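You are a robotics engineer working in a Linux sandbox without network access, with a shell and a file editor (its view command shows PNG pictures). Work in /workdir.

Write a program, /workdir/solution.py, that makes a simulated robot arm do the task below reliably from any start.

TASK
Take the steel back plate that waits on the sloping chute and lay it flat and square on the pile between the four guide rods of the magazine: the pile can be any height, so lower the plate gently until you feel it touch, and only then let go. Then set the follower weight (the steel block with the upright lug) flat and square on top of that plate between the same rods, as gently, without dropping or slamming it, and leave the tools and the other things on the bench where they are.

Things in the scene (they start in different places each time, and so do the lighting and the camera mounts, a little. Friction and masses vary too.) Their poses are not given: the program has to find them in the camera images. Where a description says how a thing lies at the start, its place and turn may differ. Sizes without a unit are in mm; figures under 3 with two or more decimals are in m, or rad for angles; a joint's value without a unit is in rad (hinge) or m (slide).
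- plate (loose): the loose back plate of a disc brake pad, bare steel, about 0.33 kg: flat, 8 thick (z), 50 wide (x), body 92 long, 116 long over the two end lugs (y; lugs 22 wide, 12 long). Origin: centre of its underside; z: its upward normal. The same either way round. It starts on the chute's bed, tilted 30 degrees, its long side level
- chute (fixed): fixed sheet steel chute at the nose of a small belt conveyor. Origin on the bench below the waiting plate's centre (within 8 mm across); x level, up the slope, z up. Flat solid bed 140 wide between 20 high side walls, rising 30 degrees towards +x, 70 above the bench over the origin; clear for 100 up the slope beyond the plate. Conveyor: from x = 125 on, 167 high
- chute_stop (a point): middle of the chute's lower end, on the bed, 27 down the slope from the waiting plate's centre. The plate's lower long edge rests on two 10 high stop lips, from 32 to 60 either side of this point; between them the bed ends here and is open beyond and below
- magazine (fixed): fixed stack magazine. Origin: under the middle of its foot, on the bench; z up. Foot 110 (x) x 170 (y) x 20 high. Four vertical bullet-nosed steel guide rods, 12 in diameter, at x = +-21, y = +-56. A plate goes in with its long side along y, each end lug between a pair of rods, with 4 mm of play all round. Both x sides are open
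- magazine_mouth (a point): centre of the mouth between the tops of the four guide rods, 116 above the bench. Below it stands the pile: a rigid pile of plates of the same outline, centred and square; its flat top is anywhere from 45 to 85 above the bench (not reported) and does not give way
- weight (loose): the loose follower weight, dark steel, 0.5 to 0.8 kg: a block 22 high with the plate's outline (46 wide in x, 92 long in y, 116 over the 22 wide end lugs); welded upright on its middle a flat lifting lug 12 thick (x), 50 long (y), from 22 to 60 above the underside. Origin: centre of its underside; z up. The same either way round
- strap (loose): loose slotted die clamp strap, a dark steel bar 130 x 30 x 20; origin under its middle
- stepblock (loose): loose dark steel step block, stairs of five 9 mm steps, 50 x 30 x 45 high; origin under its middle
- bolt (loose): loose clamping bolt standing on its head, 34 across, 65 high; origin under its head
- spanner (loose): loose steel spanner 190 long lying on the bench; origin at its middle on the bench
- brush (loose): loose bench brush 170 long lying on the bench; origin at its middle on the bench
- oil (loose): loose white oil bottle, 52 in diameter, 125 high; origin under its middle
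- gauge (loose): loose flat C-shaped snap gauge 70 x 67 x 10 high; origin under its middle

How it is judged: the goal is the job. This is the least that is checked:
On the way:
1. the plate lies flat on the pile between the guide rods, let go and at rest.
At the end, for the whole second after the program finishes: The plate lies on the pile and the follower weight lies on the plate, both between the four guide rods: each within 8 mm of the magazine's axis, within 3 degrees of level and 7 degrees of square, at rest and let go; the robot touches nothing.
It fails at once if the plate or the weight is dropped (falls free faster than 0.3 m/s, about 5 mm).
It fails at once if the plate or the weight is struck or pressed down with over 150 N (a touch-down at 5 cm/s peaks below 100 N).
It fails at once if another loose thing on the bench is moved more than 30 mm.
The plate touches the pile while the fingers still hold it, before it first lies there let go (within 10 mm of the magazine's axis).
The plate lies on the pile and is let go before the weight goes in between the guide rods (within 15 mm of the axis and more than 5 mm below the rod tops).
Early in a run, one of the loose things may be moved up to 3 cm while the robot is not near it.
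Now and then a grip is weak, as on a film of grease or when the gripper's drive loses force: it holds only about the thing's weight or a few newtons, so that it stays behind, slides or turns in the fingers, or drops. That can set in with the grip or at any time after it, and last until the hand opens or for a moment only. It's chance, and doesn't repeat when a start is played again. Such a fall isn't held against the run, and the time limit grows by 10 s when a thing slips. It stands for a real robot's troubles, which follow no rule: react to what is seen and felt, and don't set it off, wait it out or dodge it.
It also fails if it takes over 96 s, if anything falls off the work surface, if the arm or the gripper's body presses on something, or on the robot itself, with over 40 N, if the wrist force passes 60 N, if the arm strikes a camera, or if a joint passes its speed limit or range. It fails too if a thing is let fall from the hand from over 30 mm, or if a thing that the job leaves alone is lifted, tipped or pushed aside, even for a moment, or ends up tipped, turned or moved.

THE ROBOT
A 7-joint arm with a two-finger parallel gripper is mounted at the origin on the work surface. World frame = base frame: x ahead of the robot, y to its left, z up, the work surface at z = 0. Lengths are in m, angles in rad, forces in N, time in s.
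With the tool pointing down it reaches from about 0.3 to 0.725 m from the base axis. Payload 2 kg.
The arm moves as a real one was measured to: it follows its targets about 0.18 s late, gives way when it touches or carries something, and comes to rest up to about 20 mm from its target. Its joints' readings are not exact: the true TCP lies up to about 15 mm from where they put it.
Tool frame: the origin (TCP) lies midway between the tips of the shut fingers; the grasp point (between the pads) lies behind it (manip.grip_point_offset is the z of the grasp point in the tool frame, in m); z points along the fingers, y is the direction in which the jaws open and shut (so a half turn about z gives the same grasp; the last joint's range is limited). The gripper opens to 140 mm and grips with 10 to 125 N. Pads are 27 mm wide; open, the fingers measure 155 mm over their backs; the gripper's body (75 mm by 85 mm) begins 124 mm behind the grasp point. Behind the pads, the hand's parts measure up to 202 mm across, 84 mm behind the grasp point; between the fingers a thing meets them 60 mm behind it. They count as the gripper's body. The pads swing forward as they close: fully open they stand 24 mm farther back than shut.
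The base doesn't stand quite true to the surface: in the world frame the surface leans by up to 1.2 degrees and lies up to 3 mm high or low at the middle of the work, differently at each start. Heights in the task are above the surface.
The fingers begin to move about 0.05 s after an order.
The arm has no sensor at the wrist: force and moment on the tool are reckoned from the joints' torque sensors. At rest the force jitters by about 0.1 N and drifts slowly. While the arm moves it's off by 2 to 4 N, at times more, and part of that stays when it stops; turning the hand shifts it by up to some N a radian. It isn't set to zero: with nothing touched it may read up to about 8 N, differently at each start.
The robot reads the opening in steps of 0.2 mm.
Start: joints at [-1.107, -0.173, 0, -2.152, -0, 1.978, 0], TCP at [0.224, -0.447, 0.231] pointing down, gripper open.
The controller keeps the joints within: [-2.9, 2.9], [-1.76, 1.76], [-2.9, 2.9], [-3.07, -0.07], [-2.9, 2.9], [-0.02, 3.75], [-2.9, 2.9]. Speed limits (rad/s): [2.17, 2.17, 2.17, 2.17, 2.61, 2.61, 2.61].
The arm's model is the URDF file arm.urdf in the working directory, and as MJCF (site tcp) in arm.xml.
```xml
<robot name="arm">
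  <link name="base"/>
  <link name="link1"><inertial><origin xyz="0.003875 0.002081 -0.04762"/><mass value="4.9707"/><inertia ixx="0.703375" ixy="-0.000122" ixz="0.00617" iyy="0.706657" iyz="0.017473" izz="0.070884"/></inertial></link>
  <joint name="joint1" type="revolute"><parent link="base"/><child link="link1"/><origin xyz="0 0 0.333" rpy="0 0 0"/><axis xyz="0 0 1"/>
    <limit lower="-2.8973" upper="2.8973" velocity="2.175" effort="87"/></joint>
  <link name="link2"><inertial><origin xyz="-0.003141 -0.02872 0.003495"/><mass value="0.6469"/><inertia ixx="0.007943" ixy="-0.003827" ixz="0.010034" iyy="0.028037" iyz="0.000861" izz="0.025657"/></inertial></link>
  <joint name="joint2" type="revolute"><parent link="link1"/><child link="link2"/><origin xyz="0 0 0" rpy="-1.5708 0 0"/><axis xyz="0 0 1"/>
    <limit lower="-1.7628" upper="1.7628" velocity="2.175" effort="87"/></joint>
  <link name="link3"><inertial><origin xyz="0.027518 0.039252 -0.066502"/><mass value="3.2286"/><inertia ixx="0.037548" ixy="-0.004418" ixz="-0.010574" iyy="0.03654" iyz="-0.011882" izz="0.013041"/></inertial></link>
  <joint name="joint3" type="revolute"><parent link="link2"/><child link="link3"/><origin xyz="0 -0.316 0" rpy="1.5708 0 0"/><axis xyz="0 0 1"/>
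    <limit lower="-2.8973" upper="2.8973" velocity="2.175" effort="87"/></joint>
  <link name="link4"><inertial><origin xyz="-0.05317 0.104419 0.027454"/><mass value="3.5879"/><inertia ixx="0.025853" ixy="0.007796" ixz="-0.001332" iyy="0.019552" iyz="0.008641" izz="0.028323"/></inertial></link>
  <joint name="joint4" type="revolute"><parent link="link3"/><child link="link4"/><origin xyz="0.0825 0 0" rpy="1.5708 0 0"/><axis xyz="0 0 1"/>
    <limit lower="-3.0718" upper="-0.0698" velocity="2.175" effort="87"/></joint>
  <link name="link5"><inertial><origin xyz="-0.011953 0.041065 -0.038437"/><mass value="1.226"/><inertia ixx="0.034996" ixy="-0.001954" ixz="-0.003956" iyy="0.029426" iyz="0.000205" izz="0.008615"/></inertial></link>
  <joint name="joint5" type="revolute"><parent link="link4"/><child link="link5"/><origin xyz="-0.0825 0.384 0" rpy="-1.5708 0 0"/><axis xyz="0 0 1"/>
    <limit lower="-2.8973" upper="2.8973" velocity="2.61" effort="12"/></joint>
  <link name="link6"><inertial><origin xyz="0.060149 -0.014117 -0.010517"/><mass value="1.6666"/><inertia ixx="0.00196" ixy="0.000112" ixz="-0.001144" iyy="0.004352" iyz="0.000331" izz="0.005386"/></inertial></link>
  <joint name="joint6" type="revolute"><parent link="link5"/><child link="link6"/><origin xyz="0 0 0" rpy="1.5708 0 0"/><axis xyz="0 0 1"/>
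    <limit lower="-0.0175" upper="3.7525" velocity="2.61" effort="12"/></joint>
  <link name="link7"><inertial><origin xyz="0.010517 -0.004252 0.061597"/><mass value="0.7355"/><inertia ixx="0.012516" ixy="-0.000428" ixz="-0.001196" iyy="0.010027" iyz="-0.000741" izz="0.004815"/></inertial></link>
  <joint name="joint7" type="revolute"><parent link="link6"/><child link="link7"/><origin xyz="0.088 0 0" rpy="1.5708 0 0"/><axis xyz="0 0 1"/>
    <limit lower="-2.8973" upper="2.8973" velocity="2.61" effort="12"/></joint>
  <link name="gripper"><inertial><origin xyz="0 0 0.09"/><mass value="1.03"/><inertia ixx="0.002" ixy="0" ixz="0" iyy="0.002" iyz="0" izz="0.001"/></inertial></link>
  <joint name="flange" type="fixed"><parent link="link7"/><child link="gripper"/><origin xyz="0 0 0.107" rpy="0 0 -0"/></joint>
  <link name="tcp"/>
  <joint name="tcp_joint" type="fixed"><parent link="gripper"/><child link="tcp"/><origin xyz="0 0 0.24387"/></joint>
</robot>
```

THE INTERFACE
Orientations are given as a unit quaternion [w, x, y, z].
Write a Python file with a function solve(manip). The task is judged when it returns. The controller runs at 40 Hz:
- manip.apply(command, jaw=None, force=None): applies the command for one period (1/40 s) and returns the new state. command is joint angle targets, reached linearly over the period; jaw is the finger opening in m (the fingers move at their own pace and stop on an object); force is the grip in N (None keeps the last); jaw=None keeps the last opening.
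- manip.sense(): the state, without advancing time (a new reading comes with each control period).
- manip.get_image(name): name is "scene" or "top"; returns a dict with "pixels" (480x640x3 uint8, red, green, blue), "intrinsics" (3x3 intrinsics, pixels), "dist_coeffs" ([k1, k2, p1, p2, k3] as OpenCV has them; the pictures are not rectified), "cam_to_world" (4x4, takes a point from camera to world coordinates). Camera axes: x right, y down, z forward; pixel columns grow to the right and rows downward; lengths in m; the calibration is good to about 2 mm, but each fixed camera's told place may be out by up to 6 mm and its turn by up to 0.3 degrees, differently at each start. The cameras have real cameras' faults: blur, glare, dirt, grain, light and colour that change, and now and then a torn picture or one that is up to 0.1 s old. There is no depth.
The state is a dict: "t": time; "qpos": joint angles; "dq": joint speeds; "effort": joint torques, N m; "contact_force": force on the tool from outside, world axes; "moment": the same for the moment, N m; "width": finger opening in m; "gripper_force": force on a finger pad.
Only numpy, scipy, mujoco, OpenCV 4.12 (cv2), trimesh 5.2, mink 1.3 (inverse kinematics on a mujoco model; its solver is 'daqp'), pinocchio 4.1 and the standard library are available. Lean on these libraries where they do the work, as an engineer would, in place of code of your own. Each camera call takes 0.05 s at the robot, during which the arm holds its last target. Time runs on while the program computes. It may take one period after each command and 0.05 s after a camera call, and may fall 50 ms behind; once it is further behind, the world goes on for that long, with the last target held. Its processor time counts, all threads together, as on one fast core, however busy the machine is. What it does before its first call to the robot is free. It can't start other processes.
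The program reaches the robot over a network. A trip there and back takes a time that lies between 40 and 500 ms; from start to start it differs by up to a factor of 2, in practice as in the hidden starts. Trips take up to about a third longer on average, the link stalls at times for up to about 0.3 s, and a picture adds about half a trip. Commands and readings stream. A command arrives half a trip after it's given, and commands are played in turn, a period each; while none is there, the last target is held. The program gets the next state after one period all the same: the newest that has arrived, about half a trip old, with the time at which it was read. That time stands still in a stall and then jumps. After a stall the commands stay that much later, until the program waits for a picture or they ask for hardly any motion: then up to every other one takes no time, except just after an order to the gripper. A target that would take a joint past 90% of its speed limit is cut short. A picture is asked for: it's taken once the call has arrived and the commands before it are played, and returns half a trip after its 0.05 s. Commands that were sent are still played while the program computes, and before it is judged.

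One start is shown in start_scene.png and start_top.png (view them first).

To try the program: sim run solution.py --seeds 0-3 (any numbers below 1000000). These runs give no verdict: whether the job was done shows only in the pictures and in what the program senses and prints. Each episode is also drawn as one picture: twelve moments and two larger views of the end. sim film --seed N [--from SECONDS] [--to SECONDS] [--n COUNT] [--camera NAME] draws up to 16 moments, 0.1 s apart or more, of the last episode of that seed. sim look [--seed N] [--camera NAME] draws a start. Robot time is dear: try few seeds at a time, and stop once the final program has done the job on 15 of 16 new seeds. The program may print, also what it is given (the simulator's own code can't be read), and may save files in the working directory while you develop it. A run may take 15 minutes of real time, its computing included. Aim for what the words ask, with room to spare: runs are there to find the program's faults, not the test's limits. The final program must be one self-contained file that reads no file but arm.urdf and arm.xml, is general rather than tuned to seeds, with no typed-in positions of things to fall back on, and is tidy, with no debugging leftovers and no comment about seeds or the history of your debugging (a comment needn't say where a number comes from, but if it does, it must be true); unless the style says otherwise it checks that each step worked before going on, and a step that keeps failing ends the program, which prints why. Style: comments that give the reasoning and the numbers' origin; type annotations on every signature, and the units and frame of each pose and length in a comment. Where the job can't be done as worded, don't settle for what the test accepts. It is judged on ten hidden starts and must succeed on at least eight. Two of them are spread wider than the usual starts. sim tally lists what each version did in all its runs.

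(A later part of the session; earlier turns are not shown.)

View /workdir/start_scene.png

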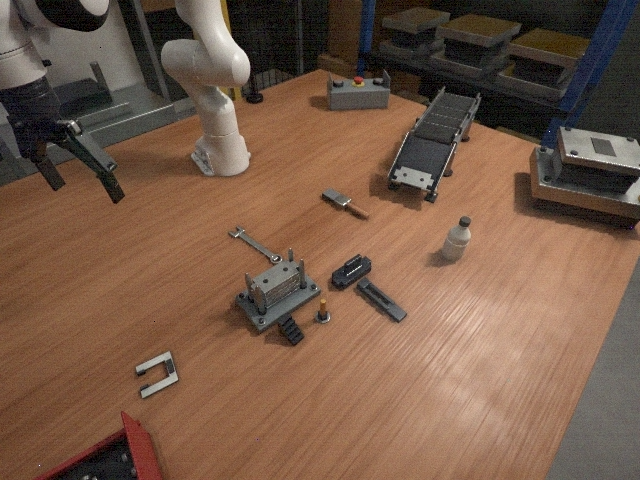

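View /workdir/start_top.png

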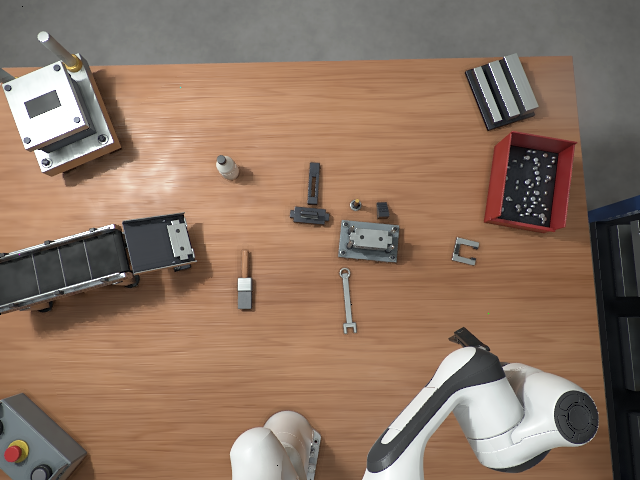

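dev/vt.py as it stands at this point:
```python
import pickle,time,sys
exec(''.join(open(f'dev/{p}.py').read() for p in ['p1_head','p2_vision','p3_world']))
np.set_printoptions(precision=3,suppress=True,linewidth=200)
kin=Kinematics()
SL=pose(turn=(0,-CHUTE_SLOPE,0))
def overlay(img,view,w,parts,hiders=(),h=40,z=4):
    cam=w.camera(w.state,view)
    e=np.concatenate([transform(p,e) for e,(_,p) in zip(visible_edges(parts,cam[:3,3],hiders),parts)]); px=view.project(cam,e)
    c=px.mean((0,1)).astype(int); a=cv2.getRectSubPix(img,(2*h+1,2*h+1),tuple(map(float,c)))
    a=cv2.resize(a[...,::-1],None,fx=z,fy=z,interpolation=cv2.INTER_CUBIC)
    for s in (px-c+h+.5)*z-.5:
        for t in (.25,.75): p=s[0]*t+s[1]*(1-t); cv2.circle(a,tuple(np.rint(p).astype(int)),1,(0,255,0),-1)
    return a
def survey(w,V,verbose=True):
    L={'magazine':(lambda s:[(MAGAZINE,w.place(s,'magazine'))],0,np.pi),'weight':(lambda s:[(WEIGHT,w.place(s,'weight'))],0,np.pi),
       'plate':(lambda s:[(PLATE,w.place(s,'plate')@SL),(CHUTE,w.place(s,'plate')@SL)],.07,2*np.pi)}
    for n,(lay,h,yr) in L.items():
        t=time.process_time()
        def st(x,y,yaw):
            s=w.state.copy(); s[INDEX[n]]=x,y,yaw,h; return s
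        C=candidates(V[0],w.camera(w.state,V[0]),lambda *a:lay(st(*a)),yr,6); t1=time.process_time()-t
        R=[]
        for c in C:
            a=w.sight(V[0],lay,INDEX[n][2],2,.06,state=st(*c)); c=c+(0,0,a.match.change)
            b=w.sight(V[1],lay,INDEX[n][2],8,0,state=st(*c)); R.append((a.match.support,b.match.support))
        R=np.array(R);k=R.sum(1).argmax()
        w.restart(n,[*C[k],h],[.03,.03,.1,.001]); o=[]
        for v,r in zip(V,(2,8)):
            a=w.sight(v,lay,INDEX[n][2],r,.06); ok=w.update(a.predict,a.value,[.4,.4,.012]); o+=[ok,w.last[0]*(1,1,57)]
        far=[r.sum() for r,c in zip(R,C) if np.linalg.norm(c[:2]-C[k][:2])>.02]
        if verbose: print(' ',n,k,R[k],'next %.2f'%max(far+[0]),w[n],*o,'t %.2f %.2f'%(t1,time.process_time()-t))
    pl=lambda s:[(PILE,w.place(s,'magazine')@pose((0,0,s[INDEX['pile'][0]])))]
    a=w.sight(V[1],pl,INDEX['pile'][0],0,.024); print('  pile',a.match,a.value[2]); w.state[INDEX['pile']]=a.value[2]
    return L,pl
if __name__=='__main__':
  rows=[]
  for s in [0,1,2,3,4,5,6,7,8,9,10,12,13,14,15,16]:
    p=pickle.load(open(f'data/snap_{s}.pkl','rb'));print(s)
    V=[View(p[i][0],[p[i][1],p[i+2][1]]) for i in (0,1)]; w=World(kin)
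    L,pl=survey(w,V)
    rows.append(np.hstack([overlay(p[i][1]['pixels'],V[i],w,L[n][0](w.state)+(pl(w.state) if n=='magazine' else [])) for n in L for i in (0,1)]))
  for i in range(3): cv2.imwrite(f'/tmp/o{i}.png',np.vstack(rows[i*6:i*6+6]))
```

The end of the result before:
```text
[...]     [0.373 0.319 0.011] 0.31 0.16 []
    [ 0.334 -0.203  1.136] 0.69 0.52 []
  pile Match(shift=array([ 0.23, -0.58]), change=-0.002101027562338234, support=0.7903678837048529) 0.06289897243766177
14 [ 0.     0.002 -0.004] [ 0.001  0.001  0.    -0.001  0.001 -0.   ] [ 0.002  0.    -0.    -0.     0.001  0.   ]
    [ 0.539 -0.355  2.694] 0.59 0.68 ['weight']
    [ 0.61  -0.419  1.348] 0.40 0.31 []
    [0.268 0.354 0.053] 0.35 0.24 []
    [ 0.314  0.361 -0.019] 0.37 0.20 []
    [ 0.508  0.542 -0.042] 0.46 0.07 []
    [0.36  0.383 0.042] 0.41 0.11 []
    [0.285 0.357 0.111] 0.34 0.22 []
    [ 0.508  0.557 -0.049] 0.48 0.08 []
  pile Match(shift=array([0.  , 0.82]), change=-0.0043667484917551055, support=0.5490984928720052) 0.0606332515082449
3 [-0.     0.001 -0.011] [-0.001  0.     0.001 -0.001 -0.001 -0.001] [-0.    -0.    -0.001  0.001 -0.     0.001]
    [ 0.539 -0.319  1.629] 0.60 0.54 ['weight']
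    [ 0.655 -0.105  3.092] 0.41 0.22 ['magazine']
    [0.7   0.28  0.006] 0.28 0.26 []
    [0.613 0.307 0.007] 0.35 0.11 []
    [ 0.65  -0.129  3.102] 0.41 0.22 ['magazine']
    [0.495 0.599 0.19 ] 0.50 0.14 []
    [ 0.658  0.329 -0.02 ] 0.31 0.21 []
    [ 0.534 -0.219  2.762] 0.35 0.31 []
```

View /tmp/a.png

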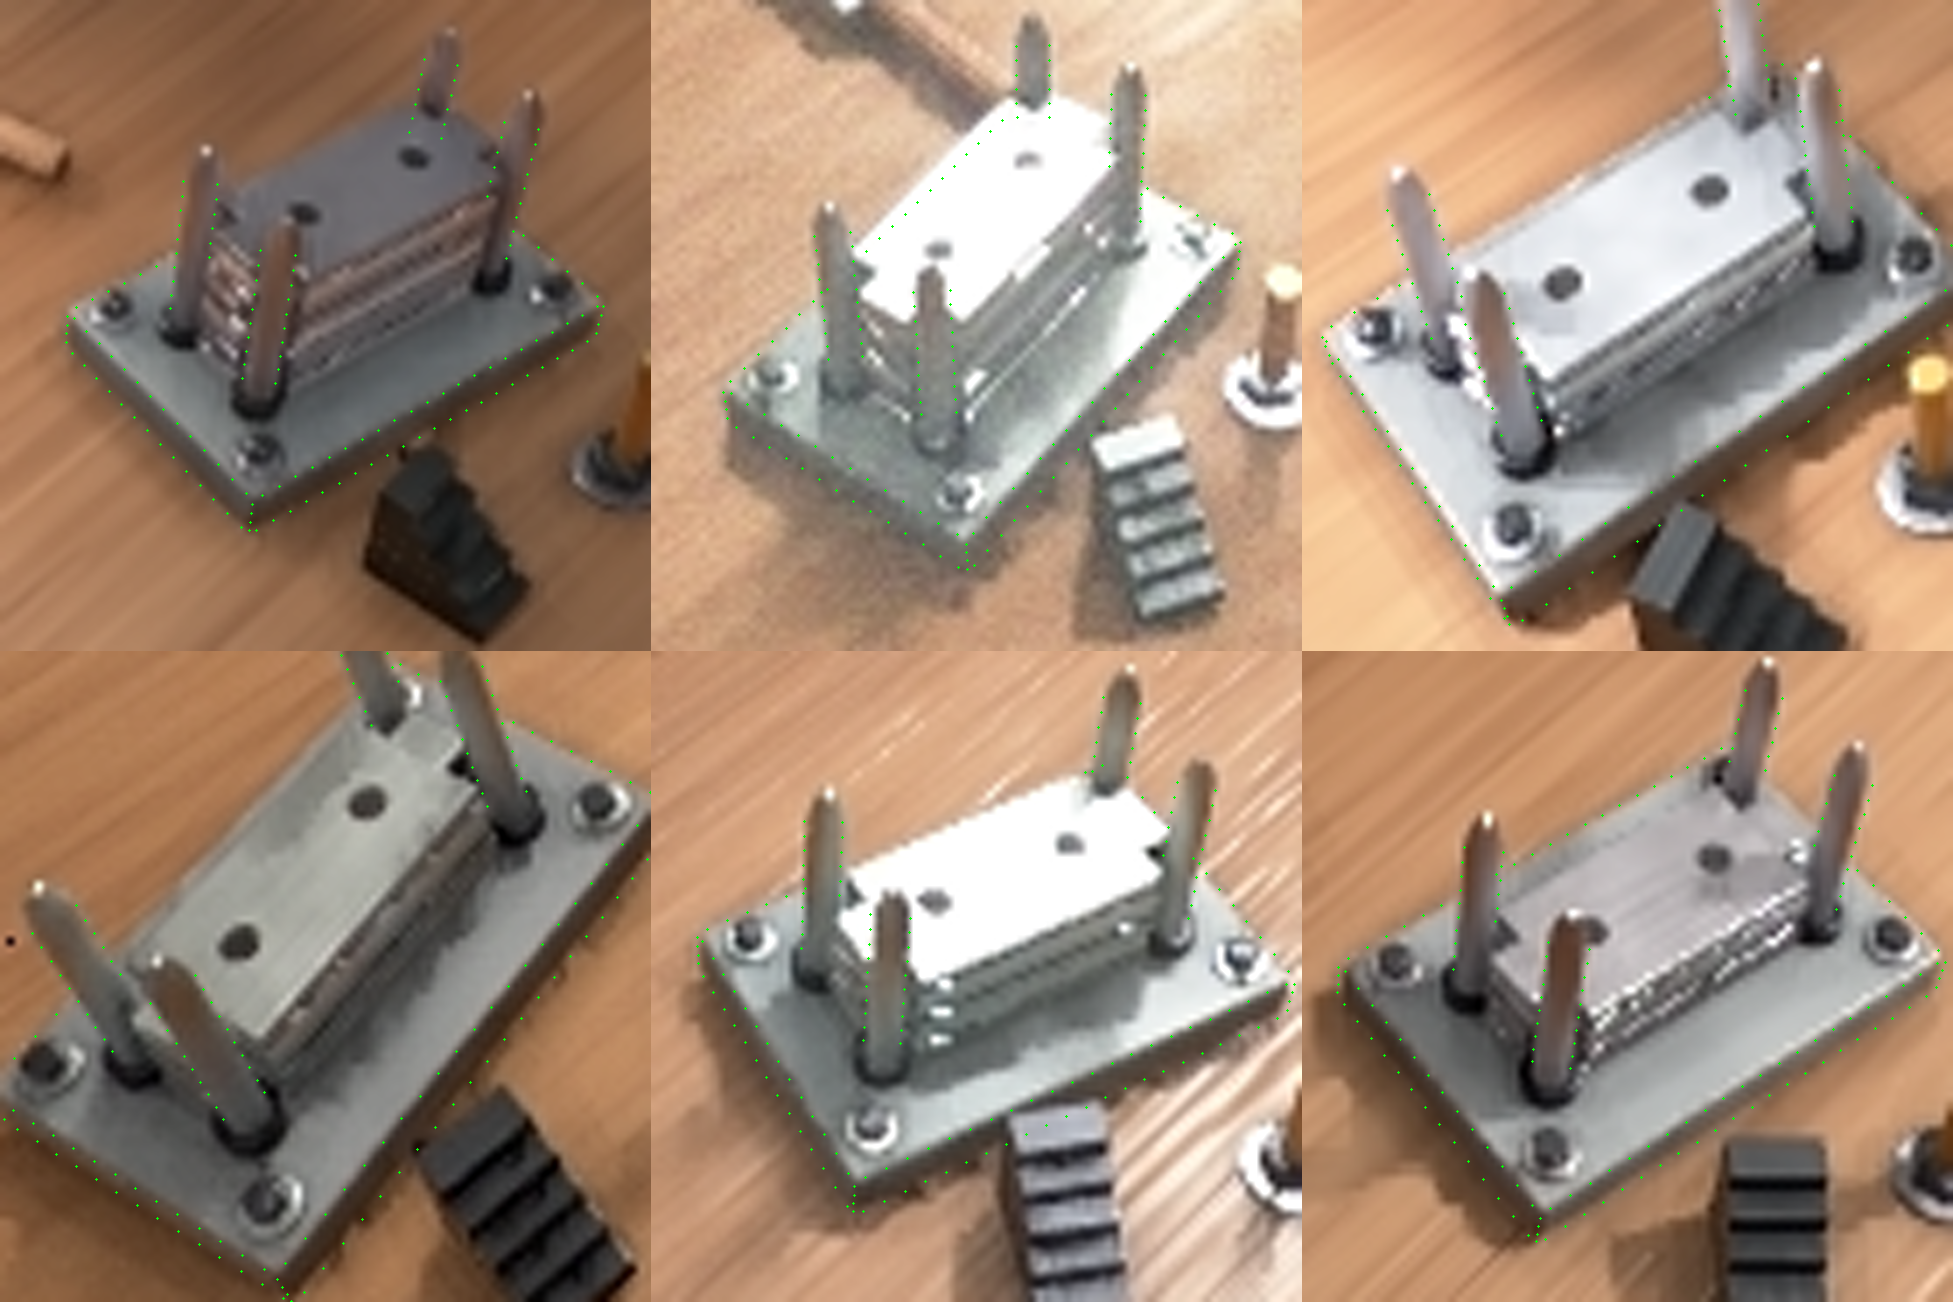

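```bash
cd /workdir; cat > dev/p4_arm.py <<'E'
# -------------------------------------------------------------------------------------- arm
class Arm:
    """Outer control loop, and moves that are given as true world poses of the tool.

    In recorded moves each joint acted as a separate soft servo: a first-order lag, behind a dead
    band of friction that leaves it up to 0.03 rad short. Both are fed forward; a PI loop on the
    joint readings takes up the rest.
    """

    LAG = np.array([0.147, 0.24, 0.11, 0.22, 0.16, 0.17, 0.16])  # s, from the recorded moves
    # Rad; a little under the dead bands seen, since too much would make the joints hunt.
    FRICTION = np.array([0.005, 0.011, 0.003, 0.011, 0.016, 0.012, 0.018])
    STIFFNESS = np.array([100.0, 100, 100, 100, 50, 50, 20])  # N m / rad
    DELAY = 5  # periods from a command to the reading that shows it (a trip of about 0.1 s)
    GAIN, INTEGRAL_GAIN = 0.6, 2.5  # 1, 1/s: a loop of about 2.5 rad/s, stable at twice the delay

    def __init__(self, manip: Any, world: World) -> None:
        self.manip, self.world, self.kinematics = manip, world, world.kinematics
        self.state = manip.sense()
        self.reference = np.array(self.state["qpos"])  # rad, as readings: where the joints should be
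        self.command = self.reference.copy()
        self.history = deque([self.reference] * self.DELAY, maxlen=self.DELAY)
        self.forces = deque([np.array(self.state["contact_force"])], maxlen=3)
        self.bias = np.zeros(7)  # rad, the integral part
        self.heading = np.zeros(7)  # -1..1: against which side of its dead band each joint is held
        self.load = 0.0  # N, weight of the carried thing
        self.unsteady = 0  # periods for which the readings are not to be compared with the reference
        self.stale = 0  # periods since the last new reading
        self.log = []

    @property
    def joints(self) -> Array:
        """Newest joint readings (rad)."""
        return np.asarray(self.state["qpos"])

    @property
    def tool(self) -> Array:
        """Best estimate of the tool's world pose."""
        return self.world.tool(self.world.state, self.joints)

    @property
    def target(self) -> Array:
        """World pose where the tool should be now."""
        return self.world.tool(self.world.state, self.reference)

    @property
    def force(self) -> Array:
        """Force on the tool (N, world axes), lightly smoothed; it has an unknown offset."""
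        return np.mean(self.forces, axis=0)

    def send(self, **grip: float) -> None:
        """Send the present command for one period and take in the reading."""
        before = self.state["t"]
        self.state = self.manip.apply(self.command, **grip)
        self.stale = 0 if self.state["t"] > before else self.stale + 1
        self.forces.append(np.asarray(self.state["contact_force"]))
        self.log.append((self.history[0], self.command, self.state))

    def step(self, reference: Array, **grip: float) -> None:
        """Follow a joint reference (rad, as readings) for one period; `grip` goes to the gripper."""
        speed = (reference - self.reference) / PERIOD
        error = np.zeros(7) if self.unsteady else self.history[0] - self.joints
        self.unsteady = max(self.unsteady - 1, 0)
        self.reference = reference
        self.history.append(reference)
        # At speed the error mostly shows the unknown delay, which must not be integrated.
        self.bias += self.INTEGRAL_GAIN * PERIOD * error / (1 + (speed / 0.15) ** 2)
        # Cross the dead band as soon as a joint has to go the other way by more than 0.4 mrad.
        wish = speed + 2 * (error - np.clip(error, -4e-4, 4e-4))
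        self.heading = np.clip(self.heading + wish * PERIOD / 4e-4, -1, 1)
        carry = self.kinematics.jacobian(reference)[2] * self.load / self.STIFFNESS
        self.command = reference + self.LAG * speed + self.FRICTION * self.heading + self.GAIN * error + self.bias + carry
        self.send(**grip)
        if self.stale >= 2:
            self.ride_out_stall()

    def ride_out_stall(self) -> None:
        """Hold still while the link stalls, and until the queued commands have drained."""
        waited = 0
        while self.stale:
            self.send()
            waited += 1
        if waited > 1:
            for _ in range(waited + 2):
                self.send()
            self.unsteady = 2 * self.DELAY

    def hold(self, duration: float, **grip: float) -> None:
        """Keep the reference for a time (s)."""
        for count in range(round(duration / PERIOD)):
            self.step(self.reference, **(grip if count == 0 else {}))

    def settle(self, tolerance: float = 0.001, patience: float = 1.5) -> None:
        """Wait until the TCP rests within a tolerance (m) of its target, at most `patience` s."""
        for count in range(round(patience / PERIOD)):
            self.step(self.reference)
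            tool, target = self.tool, self.target
            # A turn counts as the shift it makes at the end of a plate, 60 mm from the TCP.
            off = max(np.linalg.norm(tool[:3, 3] - target[:3, 3]), 0.06 * np.linalg.norm(turn_between(tool, target)))
            if count >= self.DELAY and off < tolerance and np.abs(self.state["dq"]).max() < 0.012:
                return

    def readings_for(self, tool: Array, far: bool = False) -> Array | None:
        """Joint readings (rad) that put the tool at a world pose; None if a far one is out of reach."""
        offsets = self.world["joints"]
        nominal, seed = tool @ pose(-self.world["tool"]), self.reference + offsets
        joints = self.kinematics.solve(nominal, seed) if far else self.kinematics.inverse(nominal, seed)
        return None if joints is None else joints - offsets

    @staticmethod
    def ramp(duration: float) -> Array:
        """Shares of the way, one per period, of a smooth move of a duration (s)."""
        count = int(np.ceil(duration / PERIOD))
        return (1 - np.cos(np.pi * np.arange(1, count + 1) / count)) / 2

    def swing(self, goal: Array, speed: float) -> Iterator[None]:
        """Move in joint space to readings `goal` (rad) at a mean TCP speed (m/s); yields each period."""
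        start = self.reference
        distance = np.linalg.norm(self.kinematics.forward(goal)[:3, 3] - self.kinematics.forward(start)[:3, 3])
        # Mean joint speeds of 0.75 rad/s (1.1 at the last joint) peak near half the limits.
        turning = np.max(np.abs(goal - start) / np.array([0.75] * 6 + [1.1]))
        for share in self.ramp(0.35 + max(distance / speed, turning)):
            self.step(start + share * (goal - start))
            yield

    def line(self, goal: Array, speed: float) -> Iterator[None]:
        """Move straight to a world pose at a mean speed (m/s); yields each period."""
        start = self.target
        way, turn = goal[:3, 3] - start[:3, 3], turn_between(start, goal)
        for share in self.ramp(0.25 + max(np.linalg.norm(way) / speed, np.linalg.norm(turn) / 0.5)):
            tool = pose(turn=share * turn) @ start
            tool[:3, 3] = start[:3, 3] + share * way
            self.step(self.readings_for(tool))
            yield


E
cat > dev/probe2_main.py <<'E'
import pickle,time
def solve(manip):
    kin=Kinematics(); w=World(kin); arm=Arm(manip,w); pics=[]; marks=[]
    def shoot(tag):
        pics.append((tag,[manip.get_image(c) for c in ['top','scene']],manip.sense()))
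    def go(T,j):
        arm.hold(.025,jaw=j)
        for _ in arm.swing(arm.readings_for(T,True),.3): pass
        t=arm.state['t']; marks.append(len(arm.log)); arm.settle(); print('settle %.2f'%(arm.state['t']-t),np.round((arm.tool-arm.target)[:3,3]*1e3,1))
    def lean(r,b,z,a,y=0): return pose(turn=(0,0,b))@pose((r,0,z),(0,-a,0))@pose(turn=(0,0,y))@pose(turn=(np.pi,0,0))
    shoot('start')
    for r,b,z,a,y in [(.55,-.7,.2,.55,0),(.6,-.25,.22,.55,0),(.66,-.1,.2,.7,0),(.55,.2,.2,.55,0),(.55,-.1,.2,0,-1.5),(.62,-.5,.16,0,-1),(.45,-.7,.15,0,0)]:
        go(lean(r,b,z,a,y),.08); shoot((r,b,z,a,y))
    T=arm.target
    for _ in arm.line(shifted(T,-UP*.12),.1): pass
    arm.settle(); marks.append(len(arm.log)); T=arm.target; f0=None
    for i in range(160):
        arm.step(arm.readings_for(shifted(T,-UP*.0005*i)))
        if i==20: f0=arm.force
        if f0 is not None and arm.force[2]-f0[2]>12: break
    marks.append(len(arm.log))
    for i in range(20): arm.send()
    shoot('touch')
    for _ in arm.line(T,.05): pass
    arm.settle()
    pickle.dump((arm.log,pics,marks),open('data/probe2_%d.pkl'%time.time(),'wb'))
E
cat dev/p1_head.py dev/p2_vision.py dev/p3_world.py dev/p4_arm.py dev/probe2_main.py > dev/probe2.py; sim run dev/probe2.py --seeds 3; cat > dev/a3.py <<'E'
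exec(open('dev/vt.py').read().split("if __name__")[0])
import glob
log,pics,marks=pickle.load(open(sorted(glob.glob('data/probe2_*'))[-1],'rb'))
np.set_printoptions(precision=1)
for i in list(range(marks[1]-60,marks[1]+30,5))+list(range(marks[-2],len(log),4)):
    r,c,s=log[i]; print(i,'%.2f'%s['t'],(kin.forward(s['qpos'])-kin.forward(r))[:3,3]*1e3,'%.1f'%(kin.forward(s['qpos'])[2,3]*1e3),(s['qpos']-r)*1e3,(c-s['qpos'])*1e3,s['contact_force'])
E
python dev/a3.py
```

```text
seed 3: ran (33.71 s)
  peaks (forces smoothed over 0.04 s; joint_speed as a share of its limit): {'wrist_N': 22.78, 'joint_speed': 0.55}
  printed:
    settle 1.51 [ 1.  -4.8  6.3]
    settle 1.50 [-1.4 -8.   1.7]
    settle 1.51 [ -3.9 -12.1  -4.4]
    settle 1.50 [0.8 1.  2.2]
    settle 1.50 [10.2  8.7  9.7]
    settle 1.50 [-5.4  3.6 -2.9]
    settle 1.50 [-0.8 -3.7  3.3]
seed 3 drawn, picture: /workdir/pics/film_18_3.png
1 run
113 3.22 [ 2.5 -3.2  3.5] 203.5 [-1.6  1.2  0.4 -0.9  2.5 18.3 -7. ] [ -6.3 -23.8  -3.1  17.8 -15.5 -46.8  26.9] [ 1.6 -0.7 -1. ]
118 3.35 [ 1.6 -5.3  6.7] 206.7 [-5.5 -4.4  0.3 -0.   2.5 16.2 -5.4] [ 11.2  -4.3  -3.2  17.3 -16.3 -49.7  26.2] [ 0.9 -0.5 -1.4]
123 3.91 [-1.8  3.  -3.4] 196.6 [  1.5   0.6   0.3   1.7   2.5 -15.7  -5. ] [  6.2   5.3  -3.3  13.7 -17.  -18.   27.1] [-0.6 -0.7 -0. ]
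128 4.03 [-2.1  2.9 -3.6] 196.4 [  1.    0.9   0.3   1.5   2.6 -15.7  -4.9] [ 37.8  14.9  -6.5  36.3 -19.2  22.3  29.5] [-0.4 -0.6  0.2]
133 4.16 [-7.6 -3.7 -2.6] 198.2 [-14.8  -3.5   0.8  -4.1   3.1  -8.1  -5.4] [103.3  36.9 -11.9  65.3 -22.5   1.1  32.9] [-1.3 -0.3 -1.6]
138 4.28 [-12.7 -14.3   3.2] 205.9 [-35.7 -13.7   1.7  -9.7   4.5   5.6  -6.3] [172.8  66.6 -14.5  92.3 -27.  -39.3  37.1] [-2.3 -1.1 -0.8]
143 4.41 [-13.5 -17.9   7.2] 212.5 [-42.4 -22.8   3.2 -13.8   6.5  10.5  -7.2] [209.8  93.4 -18.  111.4 -32.7 -52.4  41.4] [-3.1 -2.7  0.6]
148 4.53 [ -9.5 -11.8   4.9] 213.2 [-30.5 -20.5   4.9 -14.2   7.6   6.8  -2.2] [202.5  97.8 -22.1 118.4 -37.3 -50.9  36.4] [-1.7 -2.5 -0.2]
153 4.65 [-5.9 -5.8  0.5] 212.0 [-19.6 -10.6   6.8 -10.8   6.4   3.2   6.1] [176.2  81.8 -26.8 110.6 -37.4 -45.3  22.2] [-0.9  1.4 -0.4]
158 4.78 [ 0.3  1.2 -3. ] 211.6 [-5.6  6.   8.5  0.   3.7  2.1 11.7] [136.4  49.4 -31.5  85.6 -34.1 -41.6 -17.7] [-0.5 -0.2  0.1]
163 4.91 [ 2.8  0.8 -3.6] 213.4 [-4.3 15.   7.8  7.3  1.4  3.6 10.3] [102.3  20.1 -32.7  57.5 -30.2 -41.  -29.1] [-0.6  0.8 -0.7]
168 5.03 [ 3.5 -0.9 -2.3] 216.6 [-4.4 15.5  5.1 10.1 -5.6  3.5  9.1] [ 62.7  -0.9 -29.9  30.6 -17.5 -37.6 -31.3] [ 0.7 -0.8 -1.5]
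173 5.16 [5.  4.4 0. ] 219.9 [  7.6  11.6   2.2  11.6 -10.4   0.    8. ] [ -1.9 -37.  -25.2 -18.2  26.9 -27.8 -33.5] [ 1.3 -0.  -1.1]
178 5.28 [5.8 8.3 0.4] 220.4 [ 15.9  10.5   0.3  11.7 -10.4  -1.4   6.7] [-30.6 -39.2 -22.6 -23.7  30.4 -21.6 -33.5] [ 1.2  1.9 -2.3]
183 5.41 [ 3.   0.5 -0. ] 220.0 [11.3  9.3 -9.8 10.5 -6.3 -3.1  6.7] [-29.8 -40.6  -1.2 -25.7  27.2  -8.8 -35.7] [ 1.8  2.  -0.7]
188 5.53 [ -2.6 -13.2  -2. ] 218.0 [ -5.8   8.  -17.8   6.2  -5.1  -3.5   6.7] [ -4.5 -41.3  16.9 -21.8  26.7   4.5 -37.7] [ 2.   1.2 -0.9]
193 5.66 [ -4.7 -17.9  -1.9] 218.1 [-13.8   5.6 -18.4   3.9  -5.2  -3.5   4.2] [ 23.5 -40.   24.7 -19.2  28.3   5.5 -36. ] [ 2.3  1.  -1.3]
198 5.78 [ -2.8 -13.    0.6] 220.6 [-12.7   1.5 -10.2   3.9  -5.2  -3.5   2.4] [ 26.5 -34.6  17.1 -20.2  29.9   6.6 -34. ] [ 2.4 -1.7 -0.5]
904 26.07 [-3.3  3.5 -1.1] 28.9 [  1.3   0.6   0.1   1.4  -0.3 -15.5  -0.5] [  4.5  -9.3  -3.4 -12.3 -18.1  25.4  19. ] [ 1.7 -0.1 -0.9]
908 26.17 [-8.1  8.3 -4.9] 25.1 [  2.5   0.6   0.1  -8.9  -0.4 -16.3  -0.4] [ -1.7  13.3  -3.4   6.2 -18.   46.5  19.2] [ 1.7  1.4 -0.2]
912 26.27 [-7.9  8.2 -3.4] 24.6 [  2.6  -4.2   0.1 -10.5  -0.3 -17.3  -0.5] [ -7.9  20.7  -3.4  31.2 -18.   53.3  19.3] [ 0.6  1.6 -0.1]
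916 26.37 [-4.2  5.  -0.9] 25.1 [ 2.6 -7.5  0.1 -9.6 -0.3 -7.7 -0.4] [ -9.3  27.6  -3.4  32.5 -17.9  41.3  19.4] [-0.2  2.1 -0.7]
920 26.46 [1.2 0.4 2.5] 26.5 [  2.4 -10.4   0.1  -7.5  -0.3   6.1  -0.4] [ -9.6  34.2  -3.4  31.8 -17.8  19.3  19.4] [ 0.2  2.9 -0.4]
924 26.57 [ 6.3 -4.9  6.6] 28.6 [  0.7 -12.7   0.1  -1.   -0.3  13.2  -0.5] [ -7.6  40.8  -3.5  21.3 -17.7   4.4  19.6] [ 0.8  2.3 -0.3]
928 26.66 [ 6.8 -6.4  8.2] 28.2 [ -1.1 -13.5   0.    3.2  -0.3   8.9  -0.4] [ -4.3  45.2  -3.4  -6.2 -17.7   7.7  19.7] [1.3 2.3 0.4]
932 26.77 [ 4.7 -5.4  6.6] 24.6 [ -2.2 -10.1  -0.1   4.5  -0.3   3.2  -0.4] [  1.1  44.1  -3.2  -9.4 -17.5  15.3  19.8] [1.8 0.2 0.9]
936 26.86 [ 1.6 -2.8  2.9] 18.9 [-2.3 -3.1 -0.2  4.6 -0.3 -2.5 -0.5] [  6.6  34.2  -3.1 -10.8 -17.4  24.2  20. ] [ 2.4 -0.9  1.7]
940 26.97 [-4.6  2.4 -4.5] 9.5 [-2.3  9.6 -0.1  1.4 -0.3 -8.1 -0.4] [  9.   15.5  -3.1  -7.  -17.4  34.2  20. ] [2.7 0.2 0.9]
944 27.07 [-7.9  5.2 -8.8] 3.2 [ -2.3  18.   -0.2  -0.   -0.4 -10.   -0.5] [  9.6  -2.2  -3.   -4.2 -17.2  40.3  20.1] [ 2.  -0.4  0.8]
948 27.17 [-7.2  5.3 -9.5] 0.5 [-1.2 20.4 -0.2  0.3 -0.3 -6.9 -0.5] [  8.5 -11.3  -3.   -4.4 -17.2  37.8  20.3] [ 1.4 -0.5  0.4]
952 27.26 [-4.2  3.6 -7.1] 0.9 [ 0.4 16.1 -0.1  0.7 -0.4 -2.1 -0.5] [  6.3  -9.4  -3.   -5.1 -17.1  31.6  20.4] [ 0.1 -0.2 -0.4]
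956 27.36 [-0.8  1.5 -4.2] 1.8 [ 1.6 11.  -0.1  1.2 -0.4  3.7 -0.5] [  2.4  -4.2  -2.9  -6.  -17.   21.8  20.5] [-0.3 -0.4 -0.7]
960 27.47 [ 1.2  0.1 -1.6] 2.4 [ 2.   5.7 -0.1  1.6 -0.3  5.  -0.4] [ -2.4   2.2  -2.9  -6.9 -16.9  17.9  20.6] [-1.1  0.2 -1.3]
964 27.57 [ 1.5 -0.2  0.5] 2.5 [ 2.   0.5 -0.2  2.  -0.3  0.3 -0.5] [ -6.9   9.8  -2.9  -7.9 -16.9  24.   20.7] [-1.3  0.3 -1.5]
968 27.67 [ 1.3 -0.   2.3] 2.3 [ 2.  -4.6 -0.1  2.1 -0.3 -5.3 -0.4] [ -8.3  18.5  -2.8  -8.4 -16.8  33.3  20.8] [-1.1 -0.2 -0.9]
972 27.76 [0.5 0.6 3.3] 1.3 [  1.9  -8.2  -0.1   1.4  -0.3 -10.5  -0.4] [ -8.8  26.1  -2.8  -7.9 -16.7  43.4  20.9] [-0.3 -0.8 -0.7]
976 27.86 [-0.5  0.9  3. ] -1.0 [  1.   -8.7  -0.1   0.   -0.4 -11.1  -0.4] [ -7.7  29.1  -2.8  -5.8 -16.6  47.2  21. ] [ 0.2 -1.9  0.4]
980 27.97 [-1.3  0.6  1.4] -4.6 [-0.5 -5.5 -0.1 -1.4 -0.3 -6.6 -0.4] [ -5.5  26.3  -2.7  -3.2 -16.5  42.8  21.1] [ 0.3 -2.   1.3]
984 28.06 [-1.5  0.3  0. ] -8.0 [-1.3 -1.9 -0.1 -1.9 -0.3 -2.2 -0.5] [ -2.7  21.9  -2.7   0.8 -16.5  37.   21.3] [-0.8 -1.2  1.4]
988 28.17 [-1.5  0.3  1.8] -8.2 [-1.4 -7.1 -0.2 -2.4 -0.3 -6.2 -0.5] [  0.2  29.6  -2.6   8.  -16.4  42.5  21.4] [-2.3  1.2  9.1]
992 28.27 [-1.4  0.2  3.9] -8.1 [ -1.4 -12.6  -0.1  -2.3  -0.3 -11.7  -0.5] [  3.   40.4  -2.6  16.7 -16.2  53.   21.5] [-2.7  1.2  9.3]
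996 28.37 [-1.3  0.2  5.9] -8.1 [ -1.4 -18.1  -0.1  -2.2  -0.3 -16.9  -0.4] [  5.9  52.5  -2.6  22.7 -16.2  64.4  21.5] [-3.4  2.1  9.2]
1000 28.47 [-1.2  0.1  7.9] -8.1 [ -1.3 -23.6  -0.2  -2.1  -0.3 -22.   -0.4] [  7.6  65.8  -2.5  23.3 -16.1  76.6  21.6] [-5.   2.6  9.4]
1004 28.57 [-1.1  0.1  9.9] -8.1 [ -1.1 -28.9  -0.1  -2.1  -0.3 -27.1  -0.4] [  7.5  80.1  -2.6  23.9 -16.   90.1  21.8] [-6.8  3.1 12.1]
1008 28.67 [-1.   0.1  9.8] -8.2 [ -1.  -28.7  -0.2  -2.1  -0.4 -26.9  -0.5] [  7.4  79.9  -2.5  23.9 -16.   89.8  21.8] [-8.5  3.6 16.2]
1012 28.77 [-1.   0.2  9.7] -8.3 [ -1.  -28.5  -0.2  -2.1  -0.3 -26.7  -0.5] [  7.4  79.7  -2.5  23.9 -16.   89.6  21.8] [-9.7  4.4 20.2]
1016 28.87 [-1.   0.1  9.8] -8.2 [ -1.  -28.5  -0.2  -2.1  -0.3 -26.6  -0.5] [  7.4  79.7  -2.5  23.9 -16.   89.6  21.8] [-9.7  4.6 19.9]
1020 28.97 [-1.   0.1  9.7] -8.3 [ -1.  -28.5  -0.1  -2.1  -0.4 -26.7  -0.4] [  7.4  79.7  -2.5  23.9 -16.   89.6  21.8] [-9.7  4.4 19.9]
1024 29.06 [-1.   0.1  9.8] -8.2 [ -1.  -28.5  -0.1  -2.1  -0.3 -26.6  -0.4] [  7.5  79.7  -2.5  23.9 -16.   89.5  21.8] [-9.8  4.6 19.7]
1028 29.62 [-1.   0.1 11.8] -8.2 [ -1.  -34.   -0.2  -2.1  -0.3 -32.2  -0.4] [  7.6  65.5  -2.4  24.3 -15.9  81.6  21.9] [-9.6  4.8 20.1]
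1032 29.68 [-1.   0.1 11. ] -8.2 [ -1.  -31.9  -0.1  -2.1  -0.3 -30.   -0.4] [  7.8  45.2  -2.4  24.9 -15.9  56.8  22. ] [-9.5  4.5 20.2]
1036 29.81 [-1.   0.1  8.7] -8.2 [ -1.  -25.5  -0.2  -2.1  -0.4 -23.5  -0.5] [  8.   18.   -2.4  25.8 -15.7  36.1  22.2] [-10.    4.6  20.1]
1040 29.92 [-0.9  0.1  5. ] -8.2 [ -0.9 -15.4  -0.1  -2.2  -0.3 -13.3  -0.4] [  8.2  -3.9  -2.3  27.3 -15.7  14.8  22.2] [-9.9  4.8 19.7]
1044 30.02 [-0.9  0.   0.4] -8.0 [-0.9 -2.7 -0.1 -2.5 -1.   0.1 -0.4] [  8.4 -28.7  -2.3  29.4 -13.7 -11.2  22.3] [-8.3  3.5 10.9]
1048 30.11 [ 1.7 -1.9 -4.2] -6.9 [-0.4 12.4 -0.1 -1.9 -1.2 22.5 -0.4] [  8.  -55.6  -2.3  30.5  -7.2 -48.9  22.4] [-1.4 -0.7 -0.1]
1052 30.21 [ 8.4 -6.6 -6.6] -3.1 [ 1.  28.6 -0.1  6.1 -1.2 46.4 -0.5] [  5.4 -82.6  -2.3  19.4  -0.5 -92.4  22.6] [-0.8 -0.3 -0.6]
1056 30.31 [ 14.5 -11.2  -7.5] 2.2 [ 2.  41.2 -0.1 15.  -1.2 63.6 -0.4] [   0.6 -103.2   -2.2   -8.5    5.8 -123.3   22.6] [ 0.2 -0.9 -1.7]
1060 30.41 [ 17.  -13.2  -6.3] 9.4 [ 2.1 43.1 -0.1 20.3 -1.2 64.4 -0.4] [  -4.2 -106.2   -2.2  -32.1   12.5 -129.7   22.8] [ 1.2 -0.9 -2.5]
1064 30.52 [ 14.6 -11.3  -2.6] 18.3 [ 2.  31.6 -0.1 21.1 -1.2 43.3  1.8] [  -7.6  -88.3   -2.2  -39.8   19.  -101.3   19. ] [ 0.8 -0.8 -2.6]
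1068 30.61 [ 8.3 -6.  -1.2] 24.0 [ 2.1 20.3 -0.1 17.9 -1.2 15.2  5.9] [ -8.1 -63.2  -2.1 -41.6  19.6 -52.1 -13.3] [ 1.6 -0.9 -1.6]
1072 30.71 [ 1.   0.  -1.2] 27.1 [ 1.6  8.8 -0.2  9.  -0.3 -6.2 10.8] [ -8.  -34.5  -2.1 -33.2  18.7  -3.4 -33.7] [ 1.8 -0.3  0.4]
1076 30.82 [-4.1  3.6 -2. ] 27.8 [ -0.1   0.7  -0.2  -2.1   2.  -11.4  11.5] [ -5.7 -14.2  -2.  -19.    9.3  40.7 -38. ] [1.5 0.3 0.7]
1080 30.92 [-6.7  5.6 -3.5] 26.5 [ -0.4  -1.2  -0.2  -8.5   2.  -10.8  11.5] [ -4.7  -7.8  -2.   15.4  -3.6  43.2 -40.8] [ 1.6 -0.   1.1]
1084 31.02 [-6.9  5.8 -4.2] 25.8 [ -0.5  -1.2  -0.1 -11.3   2.   -6.6  10.1] [ -4.5  -3.3  -2.   22.8 -16.8  41.  -42. ] [0.4 1.1 1.2]
1088 31.11 [-2.2  1.8 -2.8] 27.2 [ -0.4  -1.2  -0.1 -11.6   2.   11.6   5. ] [ -4.2   1.4  -1.9  26.6 -18.9  -2.7 -36.1] [ 0.7  1.5 -0.1]
1092 31.21 [ 4.3 -3.7  0.3] 30.3 [-0.4 -1.2 -0.1 -7.8  2.  29.1 -3.1] [ -4.    6.1  -1.9  23.7 -19.4 -46.  -20.9] [0.8 1.1 0.6]
1096 31.32 [ 8.1 -7.4  3.1] 33.1 [-0.4 -1.2 -0.2 -1.2 -0.9 32.3 -9.6] [ -3.9  10.7  -1.8  14.4 -15.5 -60.1  24.6] [ 0.4  0.5 -0. ]
1100 31.42 [ 6.6 -6.3  2.8] 32.8 [ -0.4  -1.2  -0.1  -0.3  -2.8  25.6 -10.7] [ -3.7  13.9  -1.8  12.6  -1.2 -59.3  29.4] [ 1.1 -0.1  0.5]
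1104 31.51 [ 2.1 -2.6  1. ] 31.0 [ -0.4  -0.7  -0.1  -0.3  -3.    9.5 -10.6] [ -3.4  13.5  -1.8  12.7  20.  -38.   32. ] [1.9 0.  0.5]
1108 31.62 [-2.8  1.5 -1.8] 28.2 [-0.4  2.6 -0.2 -0.3 -2.9 -6.1 -6.8] [-3.3  7.2 -1.7 12.7 22.1 -9.7 29.1] [ 1.6 -0.7  1.1]
1112 31.72 [-5.3  3.6 -4.3] 25.7 [ -0.5   7.2  -0.2  -0.3  -2.9 -11.2   1.5] [ -3.  -21.6  -1.7  12.8  22.7  22.1  17.6] [ 1.6 -0.9  1.2]
1116 31.82 [-5.6  4.6 -5.5] 24.5 [ -0.4  10.   -0.1  -0.4   1.6 -11.2   8.3] [ -2.8 -28.6  -1.7  12.9  16.8  25.  -31.1] [ 1.2 -1.3  1.6]
1120 31.92 [-2.8  2.8 -4.6] 25.4 [-0.4 10.  -0.2  0.5  4.2 -3.5 10.3] [ -2.6 -31.5  -1.6  11.9  -7.8  17.8 -37.4] [ 0.4  0.8 -1.1]
1124 32.02 [ 4.  -3.  -0.6] 29.4 [-0.4  8.2 -0.2  5.6  4.7 11.6 10.3] [ -2.4 -31.6  -1.6  -4.2 -22.8 -26.5 -40. ] [ 1.1  2.2 -0.4]
1128 32.11 [ 8.3 -6.6  3.4] 33.4 [-0.4  4.1 -0.2 10.2  4.7 15.7  6.8] [ -2.3 -26.5  -1.5 -27.9 -24.  -43.2 -37.6] [ 0.9  1.4 -0.7]
1132 32.22 [ 9.9 -8.5  6.5] 36.5 [-0.4 -1.2 -0.1 11.7  1.5 15.6 -3.7] [ -2.1 -18.6  -1.5 -33.6 -20.9 -47.5 -19. ] [ 0.8  1.8 -0.7]
```

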